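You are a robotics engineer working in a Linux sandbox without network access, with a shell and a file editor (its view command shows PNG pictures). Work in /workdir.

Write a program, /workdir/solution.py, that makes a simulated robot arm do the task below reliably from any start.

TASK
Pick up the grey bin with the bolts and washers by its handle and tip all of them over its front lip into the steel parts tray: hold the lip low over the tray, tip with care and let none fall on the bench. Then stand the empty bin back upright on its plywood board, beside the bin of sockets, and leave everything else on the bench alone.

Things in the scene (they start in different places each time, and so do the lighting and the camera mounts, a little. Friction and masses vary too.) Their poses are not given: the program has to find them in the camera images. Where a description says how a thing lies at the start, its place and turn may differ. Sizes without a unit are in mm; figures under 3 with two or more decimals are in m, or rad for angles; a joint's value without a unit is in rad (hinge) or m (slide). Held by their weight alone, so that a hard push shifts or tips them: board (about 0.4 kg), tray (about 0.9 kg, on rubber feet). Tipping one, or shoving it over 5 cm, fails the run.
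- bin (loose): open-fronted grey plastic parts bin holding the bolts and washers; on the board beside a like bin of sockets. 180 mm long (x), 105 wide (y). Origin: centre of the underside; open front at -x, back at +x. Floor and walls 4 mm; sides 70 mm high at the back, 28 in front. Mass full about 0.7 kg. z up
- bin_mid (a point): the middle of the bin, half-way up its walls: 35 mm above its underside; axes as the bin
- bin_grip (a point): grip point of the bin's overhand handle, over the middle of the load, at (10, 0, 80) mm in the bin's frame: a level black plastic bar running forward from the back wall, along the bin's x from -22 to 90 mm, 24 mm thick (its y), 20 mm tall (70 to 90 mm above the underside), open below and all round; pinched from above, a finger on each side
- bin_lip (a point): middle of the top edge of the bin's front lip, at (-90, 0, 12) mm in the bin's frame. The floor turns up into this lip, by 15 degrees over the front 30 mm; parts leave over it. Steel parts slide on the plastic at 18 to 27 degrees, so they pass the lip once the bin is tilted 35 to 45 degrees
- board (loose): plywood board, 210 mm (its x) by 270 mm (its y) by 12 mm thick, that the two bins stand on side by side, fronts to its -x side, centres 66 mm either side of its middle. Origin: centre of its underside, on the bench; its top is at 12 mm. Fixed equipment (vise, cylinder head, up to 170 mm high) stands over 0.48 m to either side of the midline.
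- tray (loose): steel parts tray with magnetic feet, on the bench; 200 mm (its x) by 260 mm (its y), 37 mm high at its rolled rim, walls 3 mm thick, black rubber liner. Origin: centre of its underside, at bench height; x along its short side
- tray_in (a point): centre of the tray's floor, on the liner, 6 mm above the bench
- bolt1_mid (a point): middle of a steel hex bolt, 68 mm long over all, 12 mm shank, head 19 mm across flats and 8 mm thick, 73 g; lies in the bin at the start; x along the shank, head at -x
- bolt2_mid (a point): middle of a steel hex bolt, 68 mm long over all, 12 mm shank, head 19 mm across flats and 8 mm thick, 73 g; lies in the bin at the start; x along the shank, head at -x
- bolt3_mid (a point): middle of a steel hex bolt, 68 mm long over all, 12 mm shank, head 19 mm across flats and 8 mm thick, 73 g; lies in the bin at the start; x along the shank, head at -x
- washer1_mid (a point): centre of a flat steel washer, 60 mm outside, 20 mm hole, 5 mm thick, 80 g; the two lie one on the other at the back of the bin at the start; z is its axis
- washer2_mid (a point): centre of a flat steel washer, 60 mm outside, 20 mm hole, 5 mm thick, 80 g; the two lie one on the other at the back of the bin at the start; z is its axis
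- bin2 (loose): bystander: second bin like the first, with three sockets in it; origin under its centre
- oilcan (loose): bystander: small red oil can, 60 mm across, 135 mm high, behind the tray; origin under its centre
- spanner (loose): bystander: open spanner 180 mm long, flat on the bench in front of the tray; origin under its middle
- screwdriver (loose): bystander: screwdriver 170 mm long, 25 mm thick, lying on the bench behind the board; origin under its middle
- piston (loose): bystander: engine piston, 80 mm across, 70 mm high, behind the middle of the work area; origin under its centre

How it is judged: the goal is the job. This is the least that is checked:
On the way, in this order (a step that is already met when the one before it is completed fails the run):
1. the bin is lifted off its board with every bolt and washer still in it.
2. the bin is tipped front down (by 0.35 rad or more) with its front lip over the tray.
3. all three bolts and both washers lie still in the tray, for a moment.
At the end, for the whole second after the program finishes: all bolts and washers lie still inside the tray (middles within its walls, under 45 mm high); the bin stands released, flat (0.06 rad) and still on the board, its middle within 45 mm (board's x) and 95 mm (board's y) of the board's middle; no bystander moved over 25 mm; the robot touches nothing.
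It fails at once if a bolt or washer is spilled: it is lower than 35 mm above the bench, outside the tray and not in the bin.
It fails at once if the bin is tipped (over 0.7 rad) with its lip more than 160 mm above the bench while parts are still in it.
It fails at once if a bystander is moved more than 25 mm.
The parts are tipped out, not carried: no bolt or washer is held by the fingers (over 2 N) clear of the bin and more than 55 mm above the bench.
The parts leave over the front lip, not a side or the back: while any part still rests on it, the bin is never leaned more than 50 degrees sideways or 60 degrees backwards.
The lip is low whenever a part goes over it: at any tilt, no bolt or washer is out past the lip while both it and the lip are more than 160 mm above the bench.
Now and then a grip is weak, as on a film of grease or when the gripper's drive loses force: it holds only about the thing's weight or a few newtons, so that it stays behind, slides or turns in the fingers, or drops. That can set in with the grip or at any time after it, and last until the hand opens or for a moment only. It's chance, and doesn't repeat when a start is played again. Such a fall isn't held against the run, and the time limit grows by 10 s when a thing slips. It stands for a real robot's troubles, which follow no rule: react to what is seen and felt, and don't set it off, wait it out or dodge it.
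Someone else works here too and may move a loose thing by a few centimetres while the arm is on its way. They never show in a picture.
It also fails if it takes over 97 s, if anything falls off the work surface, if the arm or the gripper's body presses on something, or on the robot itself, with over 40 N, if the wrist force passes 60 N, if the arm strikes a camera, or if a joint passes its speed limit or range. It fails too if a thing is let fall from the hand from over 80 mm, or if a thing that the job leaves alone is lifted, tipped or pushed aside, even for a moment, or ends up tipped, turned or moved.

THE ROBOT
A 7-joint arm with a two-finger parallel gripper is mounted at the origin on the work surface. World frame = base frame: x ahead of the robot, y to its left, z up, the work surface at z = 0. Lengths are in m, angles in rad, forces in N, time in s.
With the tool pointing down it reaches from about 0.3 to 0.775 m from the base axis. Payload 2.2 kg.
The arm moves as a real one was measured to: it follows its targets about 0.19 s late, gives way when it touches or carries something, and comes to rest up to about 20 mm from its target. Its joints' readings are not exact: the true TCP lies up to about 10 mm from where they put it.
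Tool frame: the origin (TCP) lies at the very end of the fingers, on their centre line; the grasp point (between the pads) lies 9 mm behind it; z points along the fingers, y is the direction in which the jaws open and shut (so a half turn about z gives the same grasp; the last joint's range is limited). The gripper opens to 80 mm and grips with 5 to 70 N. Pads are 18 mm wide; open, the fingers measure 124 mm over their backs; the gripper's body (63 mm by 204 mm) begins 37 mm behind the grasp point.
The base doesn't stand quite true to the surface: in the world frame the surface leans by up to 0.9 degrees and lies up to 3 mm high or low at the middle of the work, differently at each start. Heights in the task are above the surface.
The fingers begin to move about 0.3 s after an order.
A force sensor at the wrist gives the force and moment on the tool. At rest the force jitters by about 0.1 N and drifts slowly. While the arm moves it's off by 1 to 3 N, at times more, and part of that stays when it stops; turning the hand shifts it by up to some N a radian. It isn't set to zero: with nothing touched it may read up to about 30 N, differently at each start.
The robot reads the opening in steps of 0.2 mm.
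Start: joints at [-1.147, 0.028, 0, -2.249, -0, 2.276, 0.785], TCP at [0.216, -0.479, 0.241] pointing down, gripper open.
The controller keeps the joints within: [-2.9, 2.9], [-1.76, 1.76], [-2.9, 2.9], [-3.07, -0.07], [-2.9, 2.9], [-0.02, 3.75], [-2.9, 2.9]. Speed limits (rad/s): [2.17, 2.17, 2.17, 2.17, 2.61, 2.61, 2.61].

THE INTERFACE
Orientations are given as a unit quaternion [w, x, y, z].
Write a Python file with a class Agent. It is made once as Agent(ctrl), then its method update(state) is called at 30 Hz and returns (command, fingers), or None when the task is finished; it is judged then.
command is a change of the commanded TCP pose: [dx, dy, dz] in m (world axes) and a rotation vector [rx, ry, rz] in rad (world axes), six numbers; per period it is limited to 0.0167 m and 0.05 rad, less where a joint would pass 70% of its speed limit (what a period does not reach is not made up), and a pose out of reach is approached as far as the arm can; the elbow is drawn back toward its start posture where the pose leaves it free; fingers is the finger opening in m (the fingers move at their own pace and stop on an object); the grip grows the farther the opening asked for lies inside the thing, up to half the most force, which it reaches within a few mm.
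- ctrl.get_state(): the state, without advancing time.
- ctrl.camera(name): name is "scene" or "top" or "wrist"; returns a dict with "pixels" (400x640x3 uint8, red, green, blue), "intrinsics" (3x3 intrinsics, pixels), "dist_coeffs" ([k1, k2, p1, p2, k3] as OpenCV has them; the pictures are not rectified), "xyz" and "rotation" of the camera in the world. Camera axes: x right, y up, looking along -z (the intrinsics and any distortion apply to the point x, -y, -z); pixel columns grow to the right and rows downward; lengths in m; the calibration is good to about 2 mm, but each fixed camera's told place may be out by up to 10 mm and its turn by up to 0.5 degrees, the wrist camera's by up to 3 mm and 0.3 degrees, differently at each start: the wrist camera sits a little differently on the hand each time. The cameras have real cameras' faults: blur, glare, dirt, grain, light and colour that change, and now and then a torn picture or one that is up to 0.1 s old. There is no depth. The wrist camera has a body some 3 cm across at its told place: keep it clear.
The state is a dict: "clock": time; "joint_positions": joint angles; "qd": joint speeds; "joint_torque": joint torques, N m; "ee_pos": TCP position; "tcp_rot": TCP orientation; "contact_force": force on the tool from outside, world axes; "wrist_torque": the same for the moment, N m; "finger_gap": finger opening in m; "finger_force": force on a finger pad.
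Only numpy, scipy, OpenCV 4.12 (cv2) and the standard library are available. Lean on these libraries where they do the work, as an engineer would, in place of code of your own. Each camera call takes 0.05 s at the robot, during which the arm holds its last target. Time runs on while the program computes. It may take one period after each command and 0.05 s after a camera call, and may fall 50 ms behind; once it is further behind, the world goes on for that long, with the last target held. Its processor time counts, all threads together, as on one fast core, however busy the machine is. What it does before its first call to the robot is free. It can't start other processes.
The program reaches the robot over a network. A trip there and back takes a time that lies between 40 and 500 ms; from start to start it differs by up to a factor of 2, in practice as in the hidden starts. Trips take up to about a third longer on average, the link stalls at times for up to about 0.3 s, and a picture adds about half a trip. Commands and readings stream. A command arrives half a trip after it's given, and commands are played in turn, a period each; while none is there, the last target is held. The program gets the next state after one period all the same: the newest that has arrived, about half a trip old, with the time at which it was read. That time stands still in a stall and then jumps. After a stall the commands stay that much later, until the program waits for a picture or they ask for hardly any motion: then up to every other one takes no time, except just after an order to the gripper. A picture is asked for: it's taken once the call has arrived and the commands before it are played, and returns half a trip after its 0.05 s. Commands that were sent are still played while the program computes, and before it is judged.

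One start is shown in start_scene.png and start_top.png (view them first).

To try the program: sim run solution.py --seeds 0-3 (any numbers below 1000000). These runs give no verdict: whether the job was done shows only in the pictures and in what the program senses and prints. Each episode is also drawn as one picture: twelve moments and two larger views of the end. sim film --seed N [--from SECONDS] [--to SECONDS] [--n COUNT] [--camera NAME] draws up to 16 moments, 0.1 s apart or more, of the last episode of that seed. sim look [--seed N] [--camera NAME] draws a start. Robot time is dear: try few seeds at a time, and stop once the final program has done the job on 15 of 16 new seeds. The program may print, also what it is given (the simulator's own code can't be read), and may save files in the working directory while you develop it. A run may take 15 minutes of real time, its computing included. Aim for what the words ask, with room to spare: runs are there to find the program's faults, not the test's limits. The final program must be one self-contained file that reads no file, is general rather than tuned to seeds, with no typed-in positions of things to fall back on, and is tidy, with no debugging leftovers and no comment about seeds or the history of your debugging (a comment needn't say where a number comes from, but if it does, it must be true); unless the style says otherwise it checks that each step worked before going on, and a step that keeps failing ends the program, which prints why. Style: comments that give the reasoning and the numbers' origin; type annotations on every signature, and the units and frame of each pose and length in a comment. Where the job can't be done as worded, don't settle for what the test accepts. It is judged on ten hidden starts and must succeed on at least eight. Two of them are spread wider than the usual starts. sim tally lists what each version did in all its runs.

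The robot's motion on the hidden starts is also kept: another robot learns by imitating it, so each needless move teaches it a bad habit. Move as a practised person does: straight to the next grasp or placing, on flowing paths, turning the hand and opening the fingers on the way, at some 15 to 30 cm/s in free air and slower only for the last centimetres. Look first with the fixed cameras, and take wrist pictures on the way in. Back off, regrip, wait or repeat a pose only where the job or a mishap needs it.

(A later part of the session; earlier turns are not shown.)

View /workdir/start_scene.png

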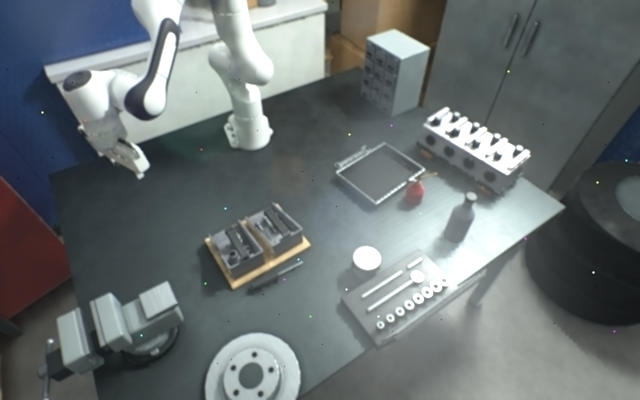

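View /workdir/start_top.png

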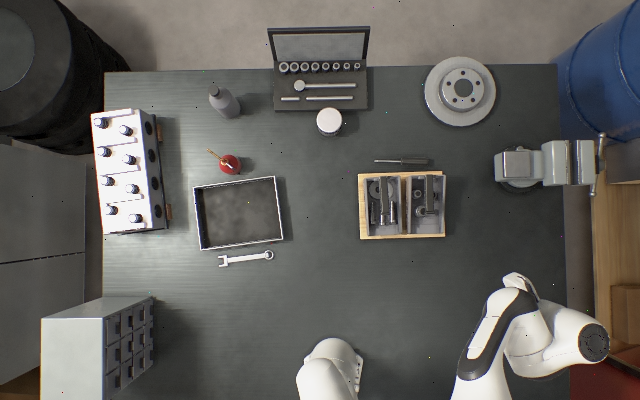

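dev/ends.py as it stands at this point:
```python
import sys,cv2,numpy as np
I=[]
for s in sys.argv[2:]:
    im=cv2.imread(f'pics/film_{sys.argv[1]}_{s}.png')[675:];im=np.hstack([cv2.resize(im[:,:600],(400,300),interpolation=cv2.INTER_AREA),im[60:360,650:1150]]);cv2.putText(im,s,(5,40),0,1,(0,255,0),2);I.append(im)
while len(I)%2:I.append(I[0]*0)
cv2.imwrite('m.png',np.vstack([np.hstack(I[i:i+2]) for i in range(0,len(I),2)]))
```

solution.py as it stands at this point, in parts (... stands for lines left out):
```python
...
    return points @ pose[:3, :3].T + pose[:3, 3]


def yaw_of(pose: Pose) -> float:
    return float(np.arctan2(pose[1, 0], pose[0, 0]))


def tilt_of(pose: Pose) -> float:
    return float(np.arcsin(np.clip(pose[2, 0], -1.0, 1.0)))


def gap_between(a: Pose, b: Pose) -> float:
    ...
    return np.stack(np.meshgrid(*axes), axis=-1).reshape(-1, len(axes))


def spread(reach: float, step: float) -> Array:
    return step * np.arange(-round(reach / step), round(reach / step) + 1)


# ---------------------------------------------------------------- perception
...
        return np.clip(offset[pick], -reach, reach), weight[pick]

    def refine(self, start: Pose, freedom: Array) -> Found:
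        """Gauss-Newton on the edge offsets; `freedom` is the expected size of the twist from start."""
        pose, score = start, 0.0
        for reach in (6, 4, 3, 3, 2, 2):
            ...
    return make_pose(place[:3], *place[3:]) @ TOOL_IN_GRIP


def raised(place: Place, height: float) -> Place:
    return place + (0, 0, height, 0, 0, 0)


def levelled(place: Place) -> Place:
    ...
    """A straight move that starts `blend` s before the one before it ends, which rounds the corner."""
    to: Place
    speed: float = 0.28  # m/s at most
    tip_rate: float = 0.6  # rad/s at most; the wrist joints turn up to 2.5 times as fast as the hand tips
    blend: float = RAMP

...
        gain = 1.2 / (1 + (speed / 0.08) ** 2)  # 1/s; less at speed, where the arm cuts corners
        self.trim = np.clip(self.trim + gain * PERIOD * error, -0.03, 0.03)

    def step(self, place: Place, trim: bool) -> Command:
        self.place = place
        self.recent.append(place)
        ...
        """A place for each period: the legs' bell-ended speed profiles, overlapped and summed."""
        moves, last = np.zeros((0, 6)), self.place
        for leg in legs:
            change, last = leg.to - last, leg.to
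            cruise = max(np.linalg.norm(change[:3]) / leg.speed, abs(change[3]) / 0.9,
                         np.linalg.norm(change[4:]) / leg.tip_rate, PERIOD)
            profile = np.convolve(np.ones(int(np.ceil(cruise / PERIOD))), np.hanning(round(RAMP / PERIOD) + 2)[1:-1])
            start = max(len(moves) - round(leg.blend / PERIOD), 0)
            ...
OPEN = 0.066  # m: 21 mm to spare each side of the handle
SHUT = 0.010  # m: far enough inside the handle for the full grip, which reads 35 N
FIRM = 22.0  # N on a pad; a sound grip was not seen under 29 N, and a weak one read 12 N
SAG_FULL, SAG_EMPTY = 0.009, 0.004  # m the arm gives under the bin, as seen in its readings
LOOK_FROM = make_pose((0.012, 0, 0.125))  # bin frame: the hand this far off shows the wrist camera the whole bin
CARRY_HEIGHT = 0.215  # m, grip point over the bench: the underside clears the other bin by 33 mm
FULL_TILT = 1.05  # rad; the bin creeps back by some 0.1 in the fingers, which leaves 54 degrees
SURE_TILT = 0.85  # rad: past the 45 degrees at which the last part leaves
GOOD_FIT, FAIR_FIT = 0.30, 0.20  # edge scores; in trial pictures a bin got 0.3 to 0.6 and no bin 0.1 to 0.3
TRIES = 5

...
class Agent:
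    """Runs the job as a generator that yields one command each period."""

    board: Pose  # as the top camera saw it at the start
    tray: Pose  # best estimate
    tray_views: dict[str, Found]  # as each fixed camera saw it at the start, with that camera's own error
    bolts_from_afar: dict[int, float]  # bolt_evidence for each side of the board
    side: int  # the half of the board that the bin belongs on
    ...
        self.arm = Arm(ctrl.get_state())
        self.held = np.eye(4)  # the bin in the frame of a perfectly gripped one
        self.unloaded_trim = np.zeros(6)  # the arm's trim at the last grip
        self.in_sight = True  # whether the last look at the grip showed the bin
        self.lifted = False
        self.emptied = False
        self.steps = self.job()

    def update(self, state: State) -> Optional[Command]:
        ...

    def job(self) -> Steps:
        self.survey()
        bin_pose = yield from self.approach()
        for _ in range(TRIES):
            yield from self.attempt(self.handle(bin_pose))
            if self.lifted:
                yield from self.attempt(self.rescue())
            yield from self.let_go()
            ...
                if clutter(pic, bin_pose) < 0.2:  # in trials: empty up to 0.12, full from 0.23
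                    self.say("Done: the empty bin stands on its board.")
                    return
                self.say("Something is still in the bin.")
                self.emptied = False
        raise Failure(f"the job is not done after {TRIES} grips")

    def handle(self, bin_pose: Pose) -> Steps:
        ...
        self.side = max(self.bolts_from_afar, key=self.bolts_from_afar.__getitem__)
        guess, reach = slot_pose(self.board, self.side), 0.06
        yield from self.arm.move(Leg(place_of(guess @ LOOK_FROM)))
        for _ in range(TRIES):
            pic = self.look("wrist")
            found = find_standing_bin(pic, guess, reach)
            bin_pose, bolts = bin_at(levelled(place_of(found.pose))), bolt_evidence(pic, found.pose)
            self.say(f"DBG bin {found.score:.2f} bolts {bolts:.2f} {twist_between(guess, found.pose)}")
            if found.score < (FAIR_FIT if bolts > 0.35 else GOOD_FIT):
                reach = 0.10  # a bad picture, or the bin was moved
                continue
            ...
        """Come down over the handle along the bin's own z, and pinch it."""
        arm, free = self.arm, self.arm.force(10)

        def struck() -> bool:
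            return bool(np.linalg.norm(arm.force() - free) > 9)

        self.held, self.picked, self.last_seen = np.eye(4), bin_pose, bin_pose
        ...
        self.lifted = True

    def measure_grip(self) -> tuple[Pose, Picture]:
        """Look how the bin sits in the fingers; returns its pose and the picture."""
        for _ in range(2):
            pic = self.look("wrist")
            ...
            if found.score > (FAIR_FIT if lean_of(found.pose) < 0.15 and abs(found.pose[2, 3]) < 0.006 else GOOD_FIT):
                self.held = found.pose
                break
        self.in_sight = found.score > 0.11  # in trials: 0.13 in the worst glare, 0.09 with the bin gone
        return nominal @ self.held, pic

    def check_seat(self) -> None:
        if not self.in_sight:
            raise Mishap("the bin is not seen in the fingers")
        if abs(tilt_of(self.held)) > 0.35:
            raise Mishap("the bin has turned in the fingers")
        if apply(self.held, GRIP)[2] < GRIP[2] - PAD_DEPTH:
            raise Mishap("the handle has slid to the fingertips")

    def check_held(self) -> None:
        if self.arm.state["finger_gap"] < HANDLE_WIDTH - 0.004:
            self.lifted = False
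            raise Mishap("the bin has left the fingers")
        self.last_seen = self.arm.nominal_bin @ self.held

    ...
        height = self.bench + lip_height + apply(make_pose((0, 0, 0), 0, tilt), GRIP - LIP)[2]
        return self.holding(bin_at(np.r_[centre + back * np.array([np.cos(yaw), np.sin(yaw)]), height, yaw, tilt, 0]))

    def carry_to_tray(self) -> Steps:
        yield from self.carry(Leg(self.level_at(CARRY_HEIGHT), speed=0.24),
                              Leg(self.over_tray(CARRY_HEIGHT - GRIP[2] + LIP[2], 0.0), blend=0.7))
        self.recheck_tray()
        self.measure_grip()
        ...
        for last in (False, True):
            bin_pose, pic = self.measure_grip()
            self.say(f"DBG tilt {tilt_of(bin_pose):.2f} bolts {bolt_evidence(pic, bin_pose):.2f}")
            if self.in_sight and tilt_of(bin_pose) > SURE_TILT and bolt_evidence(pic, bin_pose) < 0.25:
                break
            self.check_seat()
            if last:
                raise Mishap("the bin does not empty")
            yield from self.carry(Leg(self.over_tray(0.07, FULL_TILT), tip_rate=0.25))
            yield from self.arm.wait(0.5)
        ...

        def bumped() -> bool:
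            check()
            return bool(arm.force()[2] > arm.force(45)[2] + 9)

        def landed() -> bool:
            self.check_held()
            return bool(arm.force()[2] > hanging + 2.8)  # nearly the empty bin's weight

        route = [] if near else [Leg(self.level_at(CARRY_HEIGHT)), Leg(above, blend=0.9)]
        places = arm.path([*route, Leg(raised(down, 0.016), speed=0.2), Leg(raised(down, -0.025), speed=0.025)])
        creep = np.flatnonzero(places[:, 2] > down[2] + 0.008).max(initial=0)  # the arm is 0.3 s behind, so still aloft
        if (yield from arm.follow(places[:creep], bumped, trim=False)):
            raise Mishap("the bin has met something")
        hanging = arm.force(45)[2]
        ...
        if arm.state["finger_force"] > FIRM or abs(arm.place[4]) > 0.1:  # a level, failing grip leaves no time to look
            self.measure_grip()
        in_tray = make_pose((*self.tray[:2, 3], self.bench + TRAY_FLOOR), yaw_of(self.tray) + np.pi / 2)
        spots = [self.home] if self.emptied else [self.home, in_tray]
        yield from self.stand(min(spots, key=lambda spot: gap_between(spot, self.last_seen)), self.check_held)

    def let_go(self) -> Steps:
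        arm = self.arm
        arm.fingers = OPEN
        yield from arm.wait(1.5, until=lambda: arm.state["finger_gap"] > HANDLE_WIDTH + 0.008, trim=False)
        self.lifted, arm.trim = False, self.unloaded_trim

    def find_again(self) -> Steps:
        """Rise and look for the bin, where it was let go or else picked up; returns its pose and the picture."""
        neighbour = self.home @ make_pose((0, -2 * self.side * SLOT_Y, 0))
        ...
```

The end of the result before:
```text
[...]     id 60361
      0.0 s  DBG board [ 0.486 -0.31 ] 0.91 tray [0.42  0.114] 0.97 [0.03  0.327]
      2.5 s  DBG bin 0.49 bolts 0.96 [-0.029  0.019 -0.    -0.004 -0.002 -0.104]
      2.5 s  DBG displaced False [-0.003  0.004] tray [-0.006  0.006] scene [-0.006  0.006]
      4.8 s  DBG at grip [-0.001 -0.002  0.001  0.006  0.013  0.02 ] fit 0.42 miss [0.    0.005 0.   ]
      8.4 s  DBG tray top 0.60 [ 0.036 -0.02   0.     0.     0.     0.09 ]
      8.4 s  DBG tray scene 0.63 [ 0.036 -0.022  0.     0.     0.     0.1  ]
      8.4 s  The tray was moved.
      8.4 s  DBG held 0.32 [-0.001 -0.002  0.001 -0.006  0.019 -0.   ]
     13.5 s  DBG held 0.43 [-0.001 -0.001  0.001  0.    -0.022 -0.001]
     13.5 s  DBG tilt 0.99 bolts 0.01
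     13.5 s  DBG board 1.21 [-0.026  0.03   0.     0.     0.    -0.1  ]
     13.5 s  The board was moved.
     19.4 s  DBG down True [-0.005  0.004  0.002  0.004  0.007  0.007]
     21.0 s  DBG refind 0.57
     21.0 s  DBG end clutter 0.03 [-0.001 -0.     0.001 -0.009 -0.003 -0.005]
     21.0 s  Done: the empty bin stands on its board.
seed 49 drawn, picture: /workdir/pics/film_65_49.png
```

```bash
cd /workdir; python3 - <<'E'
import pickle,numpy as np
lim=np.array([2.17]*4+[2.61]*3)
for i in ['30444','77116','50252','07724','78016','63545']:
    L=pickle.load(open(f'data/r{i}.pkl','rb'))['log'];V=abs(np.array([l[0]['qd'] for l in L]))/lim;k=V.max(1).argmax()
    print(i,V.max(0).round(2),'t %.1f'%L[k][0]['clock'],L[k-9][1].round(2),L[k][0]['joint_positions'].round(2),(V.max(1)>.62).sum())
E
python3 dev/ends.py 61 45; for p in 62:46 63:47 64:48 65:49 57:42; do cp pics/film_${p%:*}_${p#*:}.png pics/film_999_${p#*:}.png; done; cp pics/film_61_45.png pics/film_999_45.png; python3 dev/ends.py 999 42 45 46 47 48 49; rm pics/film_999*
```

View /workdir/m.png

```text
30444 [0.22 0.25 0.16 0.27 0.29 0.28 0.7 ] t 16.6 [ 0.5  -0.14  0.21  0.83  0.07 -0.  ] [-0.67  0.04  0.24 -2.34  0.2   2.35 -0.79] 9
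77116 [0.24 0.28 0.11 0.33 0.28 0.18 0.68] t 18.0 [ 0.52 -0.1   0.22  1.1   0.01  0.  ] [-0.46  0.12  0.22 -2.22  0.04  2.3  -0.63] 7
50252 [0.25 0.27 0.11 0.35 0.24 0.21 0.58] t 17.8 [ 0.59 -0.09  0.22  1.26  0.09  0.  ] [-0.42  0.31  0.22 -1.96  0.12  2.23 -0.81] 0
07724 [0.25 0.25 0.11 0.24 0.24 0.22 0.62] t 18.1 [ 0.56 -0.12  0.22  1.06  0.   -0.  ] [-0.44  0.27  0.19 -2.03  0.02  2.26 -0.64] 0
78016 [0.26 0.3  0.13 0.39 0.28 0.2  0.69] t 18.8 [ 0.49 -0.09  0.22  1.08  0.01  0.  ] [-0.47  0.06  0.24 -2.31  0.09  2.34 -0.66] 7
63545 [0.28 0.27 0.11 0.3  0.25 0.23 0.6 ] t 17.7 [ 0.51 -0.19  0.21  1.01  0.05  0.  ] [-0.63  0.2   0.22 -2.15  0.09  2.31 -0.74] 0
```

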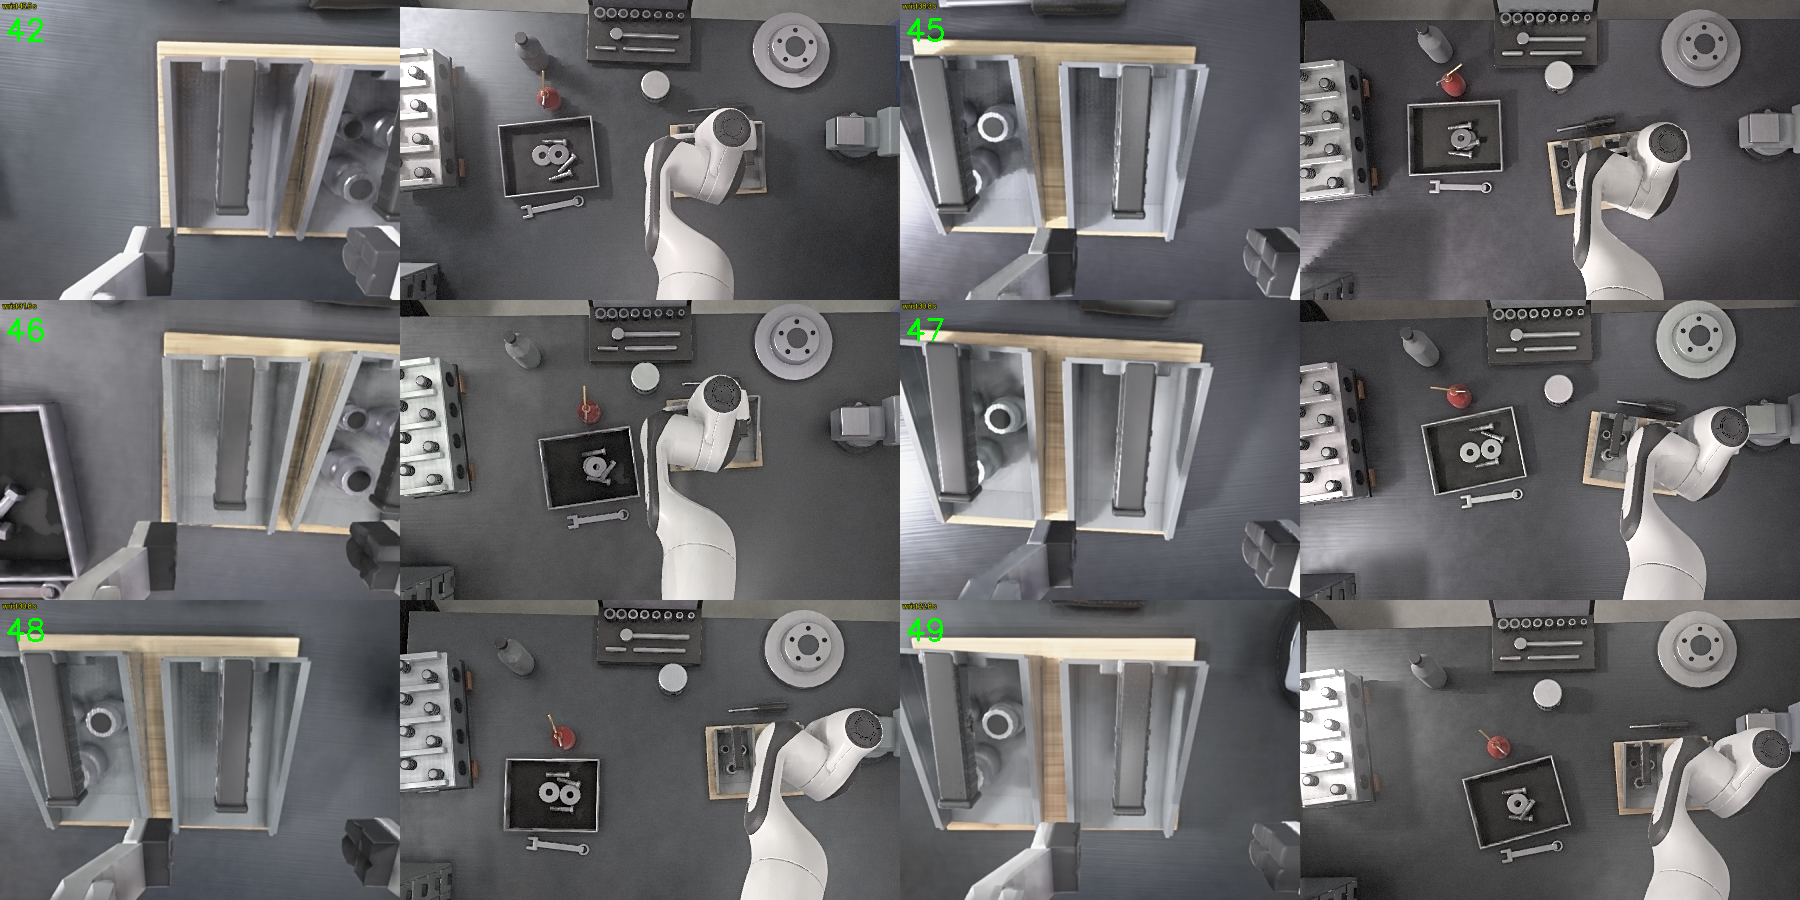

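```bash
cd /workdir; python3 - <<'E'
import re
c=open('dev/control.py').read()
def rep(a,b):
    global c
    assert c.count(a)==1,(a,c.count(a)); c=c.replace(a,b)
c=''.join(l for l in c.splitlines(True) if 'DBG' not in l)
rep('''            change, last = leg.to - last, leg.to
            cruise = max(np.linalg.norm(change[:3]) / leg.speed, abs(change[3]) / 0.9,
''','''            swing = np.arctan2(leg.to[1], leg.to[0]) - np.arctan2(last[1], last[0])
            change, last = leg.to - last, leg.to
            # Joint 7 turns by the yaw less the base's swing, and the controller caps it at 1.8 rad/s.
            cruise = max(np.linalg.norm(change[:3]) / leg.speed, abs(change[3]) / 0.9, abs(change[3] - swing) / 1.2,
''')
rep("Leg(above, blend=0.9)","Leg(above, blend=0.7)")
rep("the wrist joints turn up to 2.5 times","the wrist joints turn up to some 2.5 times")
rep("creeps back by some 0.1","creeps back by up to about 0.1")
rep("a bin got 0.3 to 0.6 and","a bin got 0.3 to 0.7 and")
rep("        self.in_sight = True  # whether the last look at the grip showed the bin\n","")
rep("        self.in_sight = found.score > 0.11  # in trials: 0.13 in the worst glare, 0.09 with the bin gone\n","""        else:
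            self.say("The wrist camera is dazzled; going on by the feel of the fingers.")
""")
rep('''        if not self.in_sight:
            raise Mishap("the bin is not seen in the fingers")
''','')
rep('''"""Look how the bin sits in the fingers; returns its pose and the picture."""''','''"""Look how the bin sits in the fingers; returns its pose and the picture. A surprise needs the better fit."""''')
rep("if self.in_sight and tilt_of(bin_pose) > SURE_TILT and bolt_evidence(pic, bin_pose) < 0.25:","# What still shows after a second go is stuck fast or is glare: the look at the end will tell.\n            if tilt_of(bin_pose) > SURE_TILT and (last or bolt_evidence(pic, bin_pose) < 0.25):")
rep('raise Mishap("the bin does not empty")','raise Mishap("the bin does not tip far enough")')
rep('''                self.say("Something is still in the bin.")
                self.emptied = False
''','''                if poured_again:
                    raise Failure("something still shows in the bin after two pours")
                self.say("Something is still in the bin.")
                self.emptied, poured_again = False, True
''')
rep("        bin_pose = yield from self.approach()\n","        bin_pose = yield from self.approach()\n        poured_again = False\n")
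rep('''        for _ in range(TRIES):
            pic = self.look("wrist")
            found = find_standing_bin(pic, guess, reach)''','''        for tried in range(TRIES):
            pic = self.look("wrist")
            found = find_standing_bin(pic, guess, reach)''')
rep("(FAIR_FIT if bolts > 0.35 else GOOD_FIT)","(FAIR_FIT if bolts > 0.35 or tried > 1 else GOOD_FIT)")
rep('''        spots = [self.home] if self.emptied else [self.home, in_tray]
        yield from self.stand(min(spots, key=lambda spot: gap_between(spot, self.last_seen)), self.check_held)
''','''        nearest = min(self.home, in_tray, key=lambda spot: gap_between(spot, self.last_seen))
        turned = abs(tilt_of(self.held)) > TURNED
        if turned and nearest is self.home:
            self.held = np.eye(4)  # levelling it here would take joint 6 past its limit; the board will do it
        yield from self.stand(self.home if self.emptied and not turned else nearest, self.check_held)
''')
rep("if abs(tilt_of(self.held)) > 0.35:","if abs(tilt_of(self.held)) > TURNED:")
rep("GOOD_FIT, FAIR_FIT =","TURNED = 0.35  # rad of pitch in the fingers beyond which the wrist cannot make up for it\nGOOD_FIT, FAIR_FIT =")
rep('''        self.lifted, arm.trim = False, self.unloaded_trim
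''','''        self.lifted, arm.trim = False, self.unloaded_trim
        arm.resync()
''')
rep('''    def step(self''','''    def resync(self) -> None:
        """At rest and far from the sum of the commands, some of them were cut off: count on from here."""
        off = twist_between(self.sent, self.tool)
        if np.linalg.norm(off[:3]) > 0.045 or np.linalg.norm(off[3:]) > 0.15:
            self.sent, self.place = self.tool, place_of(self.nominal_bin)

    def step(self''')
rep('''    def let_go(self) -> Steps:
''','''    def let_go(self) -> Steps:
        """Open the fingers; the arm may rise as soon as they are clear of the handle."""
''')
rep('''    def carry_to_tray(self) -> Steps:
''','''    def carry_to_tray(self) -> Steps:
        """Lift clear of the other bin, swing over the tray, and check the tray and the grip before tipping."""
''')
rep('''    def check_seat(self) -> None:
''','''    def check_seat(self) -> None:
        """Raise a mishap if the last look showed a grip that will not do for pouring."""
''')
rep('''    def check_held(self) -> None:
''','''    def check_held(self) -> None:
        """Raise a mishap if the fingers have closed on nothing; otherwise note where the bin is."""
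''')
rep("def raised(place: Place, height: float) -> Place:\n",'def raised(place: Place, height: float) -> Place:\n    """The place (or twist) `height` m further up the world\'s z."""\n')
rep("        self.lifted = False\n        self.emptied = False\n        self.steps","        self.lifted = False  # the bin hangs in the fingers\n        self.emptied = False\n        self.steps")
rep('''        if (yield from arm.follow(places[:creep], bumped, trim=False)):''','''        # No trimming on the way: the trim from the grip suits the spot better than one learnt while turning.
        if (yield from arm.follow(places[:creep], bumped, trim=False)):''')
rep('''        def struck() -> bool:
            return bool(np.linalg.norm(arm.force() - free) > 9)''','''        def struck() -> bool:
            return bool(np.linalg.norm(arm.force() - free) > BUMP)''')
rep("arm.force(45)[2] + 9)","arm.force(45)[2] + BUMP)")
rep("SAG_FULL, SAG_EMPTY =","BUMP = 9.0  # N at the wrist: three times the sensor's error in motion\nSAG_FULL, SAG_EMPTY =")
rep("board: Pose  # as the top camera saw it at the start","board: Pose  # as a fixed camera last saw it")
rep("as each fixed camera saw it at the start,","as each fixed camera saw it,")
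v=open('dev/vision.py').read()
v=v.replace("def yaw_of(pose: Pose) -> float:\n",'def yaw_of(pose: Pose) -> float:\n    """Heading (rad) of the pose\'s x axis about its parent\'s z."""\n').replace("def tilt_of(pose: Pose) -> float:\n",'def tilt_of(pose: Pose) -> float:\n    """How far (rad) the pose\'s -x end points down."""\n').replace("def spread(reach: float, step: float) -> Array:\n",'def spread(reach: float, step: float) -> Array:\n    """Values from -reach to reach."""\n')
v=v.replace("`freedom` is the expected size of the twist from start.","`freedom` (m, rad) is the expected size of the twist from start.")
open('solution.py','w').write(v+c)
E
cat solution.py dev/logger.py > dev/logged.py; awk 'length>125{print FILENAME": "FNR": "length}' solution.py; cat solution.py
```

```text
"""Tip a bin of bolts and washers into a parts tray and stand it back on its board.

The top camera finds the board and the tray. The wrist camera measures the bin on the way in,
and again in the hand; its pose comes from the same joint readings as the TCP's, so their common
error cancels. The bin is poured along the tray's long side: tipping it toward the robot's base
would take joint 6 past its limit.

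Units are m, rad, N and s. Frames: world (robot base), tool (TCP), bin (origin under its middle,
lip at -x, z up). A Pose is a 4x4 matrix from the frame of a thing to the world, unless said.
"""
from __future__ import annotations

from collections import deque
from dataclasses import dataclass
from typing import Any, Callable, Generator, Iterable, Optional, Sequence

import cv2
import numpy as np
from scipy.spatial.transform import Rotation

cv2.setNumThreads(1)  # all threads' time is charged, so more of them gain nothing

Array = np.ndarray
Pose = np.ndarray

# ---- Sizes from the task description (m; bin frame, or height above the bench) ----
GRIP = np.array([0.010, 0.0, 0.080])
LIP = np.array([-0.090, 0.0, 0.012])
HANDLE_BOX = np.array([[-0.022, -0.012, 0.070], [0.090, 0.012, 0.090]])
HANDLE_WIDTH = 0.024
BOARD_HALF, BOARD_TOP, SLOT_Y = (0.105, 0.135), 0.012, 0.066
TRAY_HALF, TRAY_RIM, TRAY_FLOOR = (0.100, 0.130), 0.037, 0.006
PAD_DEPTH = 0.009  # grasp point behind the TCP
EQUIPMENT_Y = 0.48  # fixed equipment stands beyond this, either side of the midline


# ------------------------------------------------------------------ geometry
def make_pose(xyz: Sequence[float], yaw: float = 0.0, tilt: float = 0.0, roll: float = 0.0) -> Pose:
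    """Pose at xyz (m), turned about z, tilted so that -x goes down, then rolled about x (rad)."""
    pose = np.eye(4)
    pose[:3, :3] = Rotation.from_euler("ZYX", (yaw, -tilt, roll)).as_matrix()
    pose[:3, 3] = xyz
    return pose


def quat_pose(xyz: Array, quat: Array) -> Pose:
    """Pose from a position (m) and a quaternion [w, x, y, z]."""
    pose = make_pose(xyz)
    pose[:3, :3] = Rotation.from_quat(quat, scalar_first=True).as_matrix()
    return pose


def apply(pose: Pose, points: Array) -> Array:
    """Points (m) of the pose's own frame, in its parent frame."""
    return points @ pose[:3, :3].T + pose[:3, 3]


def yaw_of(pose: Pose) -> float:
    """Heading (rad) of the pose's x axis about its parent's z."""
    return float(np.arctan2(pose[1, 0], pose[0, 0]))


def tilt_of(pose: Pose) -> float:
    """How far (rad) the pose's -x end points down."""
    return float(np.arcsin(np.clip(pose[2, 0], -1.0, 1.0)))


def gap_between(a: Pose, b: Pose) -> float:
    """Level distance (m) between two poses."""
    return float(np.linalg.norm(a[:2, 3] - b[:2, 3]))


def lean_of(pose: Pose) -> float:
    """Angle (rad) between the pose's z axis and its parent's."""
    return float(np.arccos(np.clip(pose[2, 2], -1.0, 1.0)))


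def nudged(pose: Pose, twist: Array) -> Pose:
    """The pose shifted by twist[:3] (m) and turned about its origin by twist[3:] (rad), world axes."""
    out = pose.copy()
    out[:3, 3] += twist[:3]
    out[:3, :3] = cv2.Rodrigues(np.asarray(twist[3:], float))[0] @ pose[:3, :3]
    return out


def twist_between(start: Pose, end: Pose) -> Array:
    """The twist with which `nudged` takes start to end."""
    turn = Rotation.from_matrix(end[:3, :3] @ start[:3, :3].T).as_rotvec()
    return np.r_[end[:3, 3] - start[:3, 3], turn]


def grid(*axes: Array) -> Array:
    """Every combination of the axes' values, one to a row."""
    return np.stack(np.meshgrid(*axes), axis=-1).reshape(-1, len(axes))


def spread(reach: float, step: float) -> Array:
    """Values from -reach to reach."""
    return step * np.arange(-round(reach / step), round(reach / step) + 1)


# ---------------------------------------------------------------- perception
class Picture:
    """A camera picture with the lens distortion removed, and the camera's pose."""

    def __init__(self, rgb: Array, k: Array, pose: Pose) -> None:
        self.rgb, self.k, self.pose = rgb, k, pose  # pose with OpenCV's axes: y down, looking along z
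        self.matrix = k @ np.linalg.inv(pose)[:3]  # world (m) to pixels

    @staticmethod
    def of(shot: dict[str, Any]) -> Picture:
        k = np.asarray(shot["intrinsics"], float)
        return Picture(cv2.undistort(shot["pixels"], k, np.asarray(shot["dist_coeffs"], float)), k,
                       quat_pose(shot["xyz"], shot["rotation"]) @ np.diag([1.0, -1.0, -1.0, 1.0]))

    def seen_from(self, frame: Pose) -> Picture:
        """The same picture with `frame` in the place of the world."""
        return Picture(self.rgb, self.k, np.linalg.inv(frame) @ self.pose)

    def halved(self) -> Picture:
        return Picture(cv2.pyrDown(self.rgb), np.diag([0.5, 0.5, 1.0]) @ self.k, self.pose)

    def project(self, points: Array) -> Array:
        """Pixels of world points (m)."""
        ray = points @ self.matrix[:, :3].T + self.matrix[:, 3]
        return ray[..., :2] / np.maximum(ray[..., 2:], 1e-3)

    def in_frame(self, pixels: Array) -> Array:
        """Which pixels show the scene; the fingers fill the wrist picture's lowest quarter, except at the left."""
        share = pixels / self.rgb.shape[1::-1]
        return np.all((share > 0.01) & (share < 0.99), axis=-1) & ~np.all(share > (0.35, 0.76), axis=-1)

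    def smooth(self, sigma: float) -> Array:
        return cv2.GaussianBlur(self.rgb.astype(np.float32), (0, 0), sigma)

    def plan(self, image: Array, plane: Pose, half: Sequence[int], cell: float) -> Array:
        """The image as laid on the plane's xy: rows along x, `half` cells of `cell` m each way."""
        cells = np.array([[0, cell, -half[0] * cell], [cell, 0, -half[1] * cell], [0, 0, 0], [0, 0, 1]])
        return cv2.warpPerspective(image, self.matrix @ plane @ cells, (2 * half[1] + 1, 2 * half[0] + 1),
                                   flags=cv2.INTER_LINEAR | cv2.WARP_INVERSE_MAP,
                                   borderMode=cv2.BORDER_REPLICATE)


def sample(image: Array, pixels: Array) -> Array:
    """Image values at a 2-D array of pixel positions; zero outside the image."""
    return cv2.remap(image, pixels.astype(np.float32), None, cv2.INTER_LINEAR)


@dataclass
class Found:
    """A thing's pose (world) and how well the picture supports it, from 0 to 1."""
    pose: Pose
    score: float


def outline_kernel(half: Sequence[float], rings: Iterable[tuple[float, float]], yaw: float,
                   cell: float, radius: int) -> Array:
    """Weighted outlines of a turned rectangle; each ring is (offset from its edge in m, weight)."""
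    kernel = np.zeros((2 * radius + 1, 2 * radius + 1), np.float32)
    for offset, weight in rings:
        corners = np.array([[1, 1], [1, -1], [-1, -1], [-1, 1]]) * np.add(half, offset)
        cells = corners @ make_pose((0, 0, 0), yaw)[:2, :2].T / cell + radius
        line = np.zeros(kernel.shape, np.uint8)
        cv2.polylines(line, [np.round(cells[:, ::-1] * 16).astype(np.int32)], True, 255, 1, cv2.LINE_AA, 4)
        kernel += np.float32(weight / line.sum()) * line
    return kernel


def find_outline(pic: Picture, evidence: Array, half: Sequence[float], height: float,
                 rings: Sequence[tuple[float, float]], near: Optional[Pose]) -> Found:
    """Best place on the bench for a level rectangle at `height` (m) in an evidence image.

    The search covers the arm's whole reach, or 80 mm around `near`, and then is refined.
    """
    if near is None:
        xy, yaw, first = np.array([0.52, 0.0]), 0.0, (0.004, (60, 105), np.arange(-0.72, 0.73, 0.04))
    else:
        xy, yaw, first = near[:2, 3], yaw_of(near), (0.004, (20, 20), np.arange(-0.32, 0.33, 0.04))
    score = 0.0
    for cell, span, turns in (first, (0.002, (4, 4), np.arange(-0.03, 0.031, 0.01))):
        radius = int(0.19 / cell)  # the half diagonal of the outermost ring
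        plan = pic.plan(evidence, make_pose((*xy, height)), np.add(span, radius), cell)
        votes = np.array([cv2.matchTemplate(plan, outline_kernel(half, rings, yaw + turn, cell, radius),
                                            cv2.TM_CCORR) for turn in turns])
        best = np.unravel_index(votes.argmax(), votes.shape)
        xy, yaw, score = xy + np.subtract(best[1:], span) * cell, yaw + turns[best[0]], float(votes[best])
    return Found(make_pose((*xy, 0.0), yaw), score)


def find_tray(pic: Picture, board: Pose, near: Optional[Pose] = None) -> Found:
    """The tray's rolled rim is a thin bright line; capping its contrast keeps glints from deciding."""
    ridge = cv2.morphologyEx(pic.smooth(0.7).mean(axis=2), cv2.MORPH_TOPHAT, np.ones((7, 7), np.uint8))
    # The board with its bins is as large as the tray and as full of lines, so blank it out.
    corners = grid(BOARD_HALF[0] * np.array([-1, 1]), BOARD_HALF[1] * np.array([-1, 1]), np.array([0.0, 0.08]))
    cv2.fillConvexPoly(ridge, cv2.convexHull(pic.project(apply(board, corners)).astype(np.int32)), 0)
    rings = ((-0.001, 1.0), (-0.015, -0.5), (0.012, -0.5))
    return find_outline(pic, np.minimum(ridge / 30, 1), TRAY_HALF, TRAY_RIM, rings, near)


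def find_board(pic: Picture, near: Optional[Pose] = None) -> Found:
    """Plywood is yellower than its surroundings just inside the board's outline, and not outside."""
    yellow = pic.smooth(0.7) @ np.float32([0.6, 0.4, -1.0])
    window = int(0.16 * pic.k[0, 0] / pic.pose[2, 3])  # pixels that span 0.16 m of bench
    evidence = np.clip((yellow - cv2.blur(yellow, (window, window))) / 25, -0.4, 1)
    return find_outline(pic, evidence, BOARD_HALF, BOARD_TOP, ((-0.005, 1.0), (0.006, -1.0)), near)


def slot_pose(board: Pose, side: int) -> Pose:
    """Where a bin stands on the board's +y (side 1) or -y (side -1) half."""
    return board @ make_pose((0.0, side * SLOT_Y, BOARD_TOP))


def bin_edges() -> tuple[Array, Array, Array]:
    """Points (m, bin frame) on the edges that show from above, their directions, and which are outer.

    Seen from above, each edge runs with its brighter side on its left; an outer one may be the other
    way round, against glare. The sizes that the task does not give (flange, post and cap) were
    measured in wrist pictures.
    """
    half = [((-84, 48.5, 29.4), (82, 48.5, 68.1), 16),  # inner edge of the flange on a side wall
            ((82, 55.5, 68.1), (-84, 55.5, 29.4), 16),  # its outer edge
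            ((-90, 53, 28), (-90, 50, 28), 2),  # its front end
            ((-90, 42, 12), (-90, 4, 12), 6),  # lip
            ((86, 46, 70), (86, 27, 70), 5), ((90.3, 20, 70), (90.3, 50, 70), 7),  # back wall
            ((78, 22, 69), (78, 16, 69), 3),  # the handle's post
            ((-15, 11.8, 88.5), (75, 11.8, 88.5), 12), ((88, 8, 90), (88, 3, 90), 2),  # handle
            ((-26, 2, 92), (-26, 10, 92), 4)]  # cap on its front end
    mirror = np.array([1, -1, 1])
    lines = half + [(b * mirror, a * mirror, n) for a, b, n in half]
    points = np.vstack([np.linspace(a, b, n) for a, b, n in lines]) / 1000
    along = np.vstack([np.tile(np.subtract(b, a), (n, 1)) for a, b, n in lines])
    outer = np.abs(points[:, 1]) > 0.055
    return points, along / np.linalg.norm(along, axis=1, keepdims=True), outer


EDGE_POINTS, EDGE_DIRECTIONS, EDGE_IS_OUTER = bin_edges()


def behind_handle(eye: Array, points: Array, margin: float) -> Array:
    """Which points the handle, grown by `margin`, hides from the eye (all m, bin frame)."""
    box = HANDLE_BOX + np.array([[-margin], [margin]])
    crossings = (box[:, None, :] - eye) / (points.reshape(-1, 3) - eye + 1e-9)
    enter, leave = crossings.min(axis=0).max(axis=1), crossings.max(axis=0).min(axis=1)
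    return ((enter < leave) & (enter < 0.95)).reshape(points.shape[:-1])


class BinFitter:
    """Fits the bin's edge model to one wrist picture."""

    def __init__(self, pic: Picture) -> None:
        self.pic = pic
        # In this mix of colours the grey plastic is brighter than the bench and the yellow board alike.
        shade = pic.smooth(1.0) @ np.float32([-0.6, 0.3, 1.3])
        self.slope = np.dstack([cv2.Sobel(shade, cv2.CV_32F, *order, scale=1 / 8) for order in ((1, 0), (0, 1))])
        steepness = cv2.magnitude(self.slope[..., 0], self.slope[..., 1])
        self.grain = max(float(np.median(steepness[::4, ::4])), 0.8)  # grey levels per pixel
        # Levelling the contrast lets faint edges vote too; the blur widens their catch.
        self.field = cv2.GaussianBlur(self.slope / (steepness + 3 * self.grain)[..., None], (0, 0), 2.0)

    def _edges(self, pose: Pose) -> tuple[Array, Array, Array, Array]:
        """Visible points (m, world), their pixels, normals to the brighter side, and factors for a reversed slope."""
        points = apply(pose, EDGE_POINTS)
        pixels = self.pic.project(points)
        along = self.pic.project(apply(pose, EDGE_POINTS + 1e-3 * EDGE_DIRECTIONS)) - pixels
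        normals = along[:, ::-1] * (1, -1) / (np.linalg.norm(along, axis=1, keepdims=True) + 1e-9)
        eye = apply(np.linalg.inv(pose), self.pic.pose[:3, 3])
        seen = self.pic.in_frame(pixels) & ~behind_handle(eye, EDGE_POINTS, 0.0)
        return points[seen], pixels[seen], normals[seen], np.where(EDGE_IS_OUTER[seen], -0.7, 0.0)

    def _nearest_edges(self, pixels: Array, normals: Array, reverse: Array, reach: int) -> tuple[Array, Array]:
        """Offset (pixels) along each normal to the likeliest edge within reach, and its weight."""
        steps = np.arange(-reach - 1, reach + 2)
        line = pixels[:, None] + steps[:, None] * normals[:, None]
        slope = sample(self.slope, line)
        across = np.einsum("nsk,nk->ns", slope, normals)
        across = np.maximum(across, across * reverse[:, None])
        lengthwise = np.einsum("nsk,nk->ns", slope, normals[:, ::-1] * (1, -1))[:, 1:-1]
        before, here, after = across[:, :-2], across[:, 1:-1], across[:, 2:]
        weight = here ** 2 / (here ** 2 + 4 * lengthwise ** 2 + 9 * self.grain ** 2) * ((here >= before) & (here > after))
        offset = steps[1:-1] + 0.5 * (after - before) / np.maximum(2 * here - before - after, 1e-6)
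        pick = np.arange(len(pixels)), (weight * np.exp(-0.5 * (steps[1:-1] / reach) ** 2)).argmax(axis=1)
        return np.clip(offset[pick], -reach, reach), weight[pick]

    def refine(self, start: Pose, freedom: Array) -> Found:
        """Gauss-Newton on the edge offsets; `freedom` (m, rad) is the expected size of the twist from start."""
        pose, score = start, 0.0
        for reach in (6, 4, 3, 3, 2, 2):
            points, pixels, normals, reverse = self._edges(pose)
            if len(points) < 40:
                return Found(start, 0.0)
            offset, weight = self._nearest_edges(pixels, normals, reverse, reach)
            weight = weight / (1 + (2 * offset / reach) ** 2)
            score = float(weight.sum() / (len(weight) + 20))  # the 20 disfavours fits that see little
            moves = [np.broadcast_to(axis, points.shape) for axis in np.eye(3)]
< truncated lines 295-652 >
...ce_of(found.pose))), bolt_evidence(pic, found.pose)
            if found.score < (FAIR_FIT if bolts > 0.35 or tried > 1 else GOOD_FIT):
                reach = 0.10  # a bad picture, or the bin was moved
                continue
            if bolts < 0.35:  # in trials sockets got up to 0.26 and bolts mostly over 0.5, so compare the bins
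                others = {way: find_standing_bin(pic, bin_pose @ make_pose((0, 2 * way * SLOT_Y, 0)), 0.03)
                          for way in (1, -1)}
                way = max(others, key=lambda key: others[key].score)
                odds = ((bolts + 0.03) / (bolt_evidence(pic, others[way].pose) + 0.03)
                        * (self.bolts_from_afar[-way] + 0.03) / (self.bolts_from_afar[way] + 0.03))
                if odds < 1 and others[way].score > FAIR_FIT:
                    self.side, guess = way, bin_at(levelled(place_of(others[way].pose)))
                    yield from self.arm.move(Leg(place_of(guess @ LOOK_FROM)))
                    continue
            self.lay_out(pic, bin_pose)
            return bin_pose
        raise Failure("the wrist camera does not show a bin of bolts on the board")

    def lay_out(self, pic: Picture, bin_pose: Pose) -> None:
        """Fix the bench's height, the bin's home and the tray's place from the wrist camera's view."""
        self.bench = bin_pose[2, 3] - BOARD_TOP
        # The bin goes back where it stood, unless both cameras say that it was out of its place.
        rough = slot_pose(self.board, self.side)
        slot = make_pose((0, 0, self.bench)) @ slot_pose(find_board(pic, self.board).pose, self.side)
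        displaced = gap_between(slot, rough) < 0.025 and all(gap_between(bin_pose, s) > 0.02 for s in (slot, rough))
        self.home = (slot if displaced else bin_pose) @ make_pose((0, 0.003 * self.side, 0))  # a little from its neighbour
        # A fixed camera can be 20 mm out. The top camera's error shows at the bin, unless that was
        # moved, so take the median of three opinions.
        top, scene = (self.tray_views[name].pose for name in ("top", "scene"))
        corrected = top[:2, 3] + self.home[:2, 3] - rough[:2, 3]
        self.tray = make_pose((*np.median([top[:2, 3], scene[:2, 3], corrected], axis=0), 0), yaw_of(top))

    def recheck_tray(self) -> None:
        """Follow the tray if it was moved. The arm hides much of it from above, less from the side."""
        shifts = []
        for name in ("top", "scene"):
            before = self.tray_views[name]
            now = find_tray(self.look(name), self.board, before.pose)
            shifts.append(twist_between(before.pose, now.pose))
            if np.linalg.norm(shifts[-1][:2]) < 0.012:
                return
        if now.score > 0.6 * before.score or np.linalg.norm((shifts[0] - shifts[1])[:2]) < 0.015:
            self.say("The tray was moved.")
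            self.tray = nudged(self.tray, shifts[1])
            for view in self.tray_views.values():
                view.pose = nudged(view.pose, shifts[1])

    def recheck_board(self) -> None:
        """Follow the board if it was moved after the wrist camera saw the bin on it."""
        top = find_board(self.look("top"), self.board)
        if top.score > 0.5 and gap_between(top.pose, self.board) > 0.01:
            self.say("The board was moved.")
            scene = find_board(self.look("scene"), top.pose)
            slots = [slot_pose(view.pose, self.side) for view in (top, scene)]
            self.home = min(self.home, top.pose @ np.linalg.inv(self.board) @ self.home,
                            key=lambda home: sum(gap_between(home, slot) ** 2 for slot in slots))
            self.board = top.pose

    # ---- holding the bin ----
    def grip(self, bin_pose: Pose) -> Steps:
        """Come down over the handle along the bin's own z, and pinch it."""
        arm, free = self.arm, self.arm.force(10)

        def struck() -> bool:
            return bool(np.linalg.norm(arm.force() - free) > BUMP)

        self.held, self.picked, self.last_seen = np.eye(4), bin_pose, bin_pose
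        legs = Leg(place_of(bin_pose @ make_pose((0, 0, 0.03))), speed=0.2), Leg(place_of(bin_pose), speed=0.08)
        if (yield from arm.move(*legs, until=struck)) or (yield from arm.wait(0.1, until=struck)):
            raise Mishap("a finger met something on the way down")
        arm.fingers = SHUT
        yield from arm.wait(0.15)
        pic = self.look("wrist")  # costs no time: the fingers are only starting to close
        arm.sense(self.ctrl.get_state())
        self.camera_mount = np.linalg.inv(arm.nominal_bin) @ pic.pose
        found = find_standing_bin(pic.halved(), bin_pose, 0.03)
        miss = apply(np.linalg.inv(arm.nominal_bin) @ found.pose, GRIP) - GRIP
        if found.score > GOOD_FIT and abs(miss[0]) > 0.018:  # sideways, the fingers centre it themselves
            raise Mishap("the bin has moved")
        if not (yield from arm.wait(1.2, until=lambda: arm.state["finger_force"] > FIRM, trim=False)):
            raise Mishap("the grip stays weak")
        if abs(arm.state["finger_gap"] - HANDLE_WIDTH) > 0.004:
            raise Mishap("the fingers are not on the handle")
        self.unloaded_trim = arm.trim
        arm.trim = raised(arm.trim, SAG_EMPTY if self.emptied else SAG_FULL)
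        self.lifted = True

    def measure_grip(self) -> tuple[Pose, Picture]:
        """Look how the bin sits in the fingers; returns its pose and the picture. A surprise needs the better fit."""
        for _ in range(2):
            pic = self.look("wrist")
            nominal = pic.pose @ np.linalg.inv(self.camera_mount)
            found = find_held_bin(pic, nominal)
            if found.score > (FAIR_FIT if lean_of(found.pose) < 0.15 and abs(found.pose[2, 3]) < 0.006 else GOOD_FIT):
                self.held = found.pose
                break
        else:
            self.say("The wrist camera is dazzled; going on by the feel of the fingers.")
        return nominal @ self.held, pic

    def check_seat(self) -> None:
        """Raise a mishap if the last look showed a grip that will not do for pouring."""
        if abs(tilt_of(self.held)) > TURNED:
            raise Mishap("the bin has turned in the fingers")
        if apply(self.held, GRIP)[2] < GRIP[2] - PAD_DEPTH:
            raise Mishap("the handle has slid to the fingertips")

    def check_held(self) -> None:
        """Raise a mishap if the fingers have closed on nothing; otherwise note where the bin is."""
        if self.arm.state["finger_gap"] < HANDLE_WIDTH - 0.004:
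            self.lifted = False
            raise Mishap("the bin has left the fingers")
        self.last_seen = self.arm.nominal_bin @ self.held

    def check_grip(self) -> None:
        self.check_held()
        if self.arm.state["finger_force"] < FIRM:
            raise Mishap("the grip has gone weak")

    def carry(self, *legs: Leg) -> Steps:
        """Move with the bin, watching the grip and the wrist force."""
        before = self.arm.force(10)

        def watch() -> bool:
            self.check_grip()
            return bool(np.linalg.norm(self.arm.force() - before) > 22)  # three times the bin's weight

        if (yield from self.arm.move(*legs, until=watch)):
            raise Mishap("the bin has met something")

    def holding(self, bin_pose: Pose) -> Place:
        """Where the hand must be for the bin, as it is really held, to have this pose."""
        return place_of(bin_pose @ np.linalg.inv(self.held))

    def level_at(self, height: float) -> Place:
        """The bin level, straight above or below where it is, its grip point `height` m over the bench."""
        here = levelled(place_of(bin_at(self.arm.place) @ self.held))
        return self.holding(bin_at(raised(here, self.bench + height - here[2])))

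    # ---- pouring ----
    def over_tray(self, lip_height: float, tilt: float) -> Place:
        """The bin tipped by `tilt` (rad) with its lip `lip_height` m over the bench, above the tray.

        It tips about its handle, which draws the lip from just before the tray's middle back over
        bare liner: the parts have about 0.11 m to run and cannot pile up under it.
        """
        centre = self.tray[:2, 3]
        bearing = np.arctan2(centre[1], centre[0])
        # Under 1.0 rad from the bearing, joints 5 and 7 must race; over 1.75, the arm runs out of reach.
        yaw = np.clip(yaw_of(self.tray) + np.pi / 2, bearing + 1.0, bearing + 1.75)
        back = np.clip(EQUIPMENT_Y - 0.125 - centre[1], 0.015, 0.045)  # the bin's back swings 0.113 m past the grip
        height = self.bench + lip_height + apply(make_pose((0, 0, 0), 0, tilt), GRIP - LIP)[2]
        return self.holding(bin_at(np.r_[centre + back * np.array([np.cos(yaw), np.sin(yaw)]), height, yaw, tilt, 0]))

    def carry_to_tray(self) -> Steps:
        """Lift clear of the other bin, swing over the tray, and check the tray and the grip before tipping."""
        yield from self.carry(Leg(self.level_at(CARRY_HEIGHT), speed=0.24),
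                              Leg(self.over_tray(CARRY_HEIGHT - GRIP[2] + LIP[2], 0.0), blend=0.7))
        self.recheck_tray()
        self.measure_grip()
        self.check_seat()

    def pour(self) -> Steps:
        """Tip briskly up to where parts may start to slide (18 degrees), then slowly.

        With the lip some 30 mm over the liner, a bolt's head lands while its shank is still on the
        lip, so that it is laid down. The last rise lets go of whatever leans on the lip.
        """
        yield from self.carry(Leg(self.over_tray(0.046, 0.32), speed=0.14, tip_rate=0.45),
                              Leg(self.over_tray(0.035, 0.50), tip_rate=0.25),
                              Leg(self.over_tray(0.035, 0.75), tip_rate=0.25),
                              Leg(self.over_tray(0.050, FULL_TILT), tip_rate=0.35),
                              Leg(self.over_tray(0.085, FULL_TILT), speed=0.07))
        for last in (False, True):
            bin_pose, pic = self.measure_grip()
            # What still shows after a second go is stuck fast or is glare: the look at the end will tell.
            if tilt_of(bin_pose) > SURE_TILT and (last or bolt_evidence(pic, bin_pose) < 0.25):
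                break
            self.check_seat()
            if last:
                raise Mishap("the bin does not tip far enough")
            yield from self.carry(Leg(self.over_tray(0.07, FULL_TILT), tip_rate=0.25))
            yield from self.arm.wait(0.5)
        self.emptied = True
        self.arm.trim = raised(self.unloaded_trim, SAG_EMPTY)
        self.recheck_board()

    # ---- setting down ----
    def stand(self, spot: Pose, check: Callable[[], None]) -> Steps:
        """Bring the bin to the spot and lower it until the wrist feels it stand."""
        arm, down = self.arm, self.holding(spot)
        near = gap_between(bin_at(arm.place) @ self.held, spot) < 0.012
        above = raised(down, self.bench + CARRY_HEIGHT - down[2])

        def bumped() -> bool:
            check()
            return bool(arm.force()[2] > arm.force(45)[2] + BUMP)

        def landed() -> bool:
            self.check_held()
            return bool(arm.force()[2] > hanging + 2.8)  # nearly the empty bin's weight

        route = [] if near else [Leg(self.level_at(CARRY_HEIGHT)), Leg(above, blend=0.7)]
        places = arm.path([*route, Leg(raised(down, 0.016), speed=0.2), Leg(raised(down, -0.025), speed=0.025)])
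        creep = np.flatnonzero(places[:, 2] > down[2] + 0.008).max(initial=0)  # the arm is 0.3 s behind, so still aloft
        # No trimming on the way: the trim from the grip suits the spot better than one learnt while turning.
        if (yield from arm.follow(places[:creep], bumped, trim=False)):
            raise Mishap("the bin has met something")
        hanging = arm.force(45)[2]
        touched = (yield from arm.follow(places[creep:], landed, trim=True)) or (yield from arm.wait(0.4, landed))
        self.lifted = False
        if not touched:
            raise Mishap("no touch-down was felt")

    def rescue(self) -> Steps:
        """After a mishap, stand a bin that is still in the fingers in the nearest safe place."""
        arm = self.arm
        yield from arm.wait(0.1, trim=False)  # time for the fingers to close if the bin has gone
        self.check_held()
        if np.linalg.norm(arm.place[:3] - place_of(self.picked)[:3]) < 0.015:  # hardly lifted yet
            yield from arm.move(Leg(place_of(self.picked)), trim=False)
            return
        if arm.state["finger_force"] > FIRM or abs(arm.place[4]) > 0.1:  # a level, failing grip leaves no time to look
            self.measure_grip()
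        in_tray = make_pose((*self.tray[:2, 3], self.bench + TRAY_FLOOR), yaw_of(self.tray) + np.pi / 2)
        nearest = min(self.home, in_tray, key=lambda spot: gap_between(spot, self.last_seen))
        turned = abs(tilt_of(self.held)) > TURNED
        if turned and nearest is self.home:
            self.held = np.eye(4)  # levelling it here would take joint 6 past its limit; the board will do it
        yield from self.stand(self.home if self.emptied and not turned else nearest, self.check_held)

    def let_go(self) -> Steps:
        """Open the fingers; the arm may rise as soon as they are clear of the handle."""
        arm = self.arm
        arm.fingers = OPEN
        yield from arm.wait(1.5, until=lambda: arm.state["finger_gap"] > HANDLE_WIDTH + 0.008, trim=False)
        self.lifted, arm.trim = False, self.unloaded_trim
        arm.resync()

    def find_again(self) -> Steps:
        """Rise and look for the bin, where it was let go or else picked up; returns its pose and the picture."""
        neighbour = self.home @ make_pose((0, -2 * self.side * SLOT_Y, 0))
        places = deque([(self.last_seen, 0.0), (self.last_seen, 0.08), (self.picked, 0.04)])  # with extra height, m
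        for _ in range(TRIES):
            if not places:
                break
            where, higher = places.popleft()
            level = levelled(place_of(where))
            guess = bin_at(raised(level, self.bench + BOARD_TOP + GRIP[2] - level[2]))
            yield from self.arm.move(Leg(raised(place_of(guess @ LOOK_FROM), higher)))
            pic = self.look("wrist")
            found = find_standing_bin(pic, guess, 0.03)
            if found.score > FAIR_FIT and gap_between(found.pose, self.home) < 0.012 and self.emptied:
                return found.pose, pic
            found = max(found, find_fallen_bin(pic, guess, neighbour), key=lambda fit: fit.score)
            if found.score > GOOD_FIT and gap_between(found.pose, neighbour) > 0.05:
                if found.score > 0.45 or gap_between(found.pose, guess) < 0.03:
                    return found.pose, pic
                places.appendleft((found.pose, 0.0))  # a middling fit near the picture's edge: look from right above
        raise Failure("the bin is not to be seen with its handle up")
```

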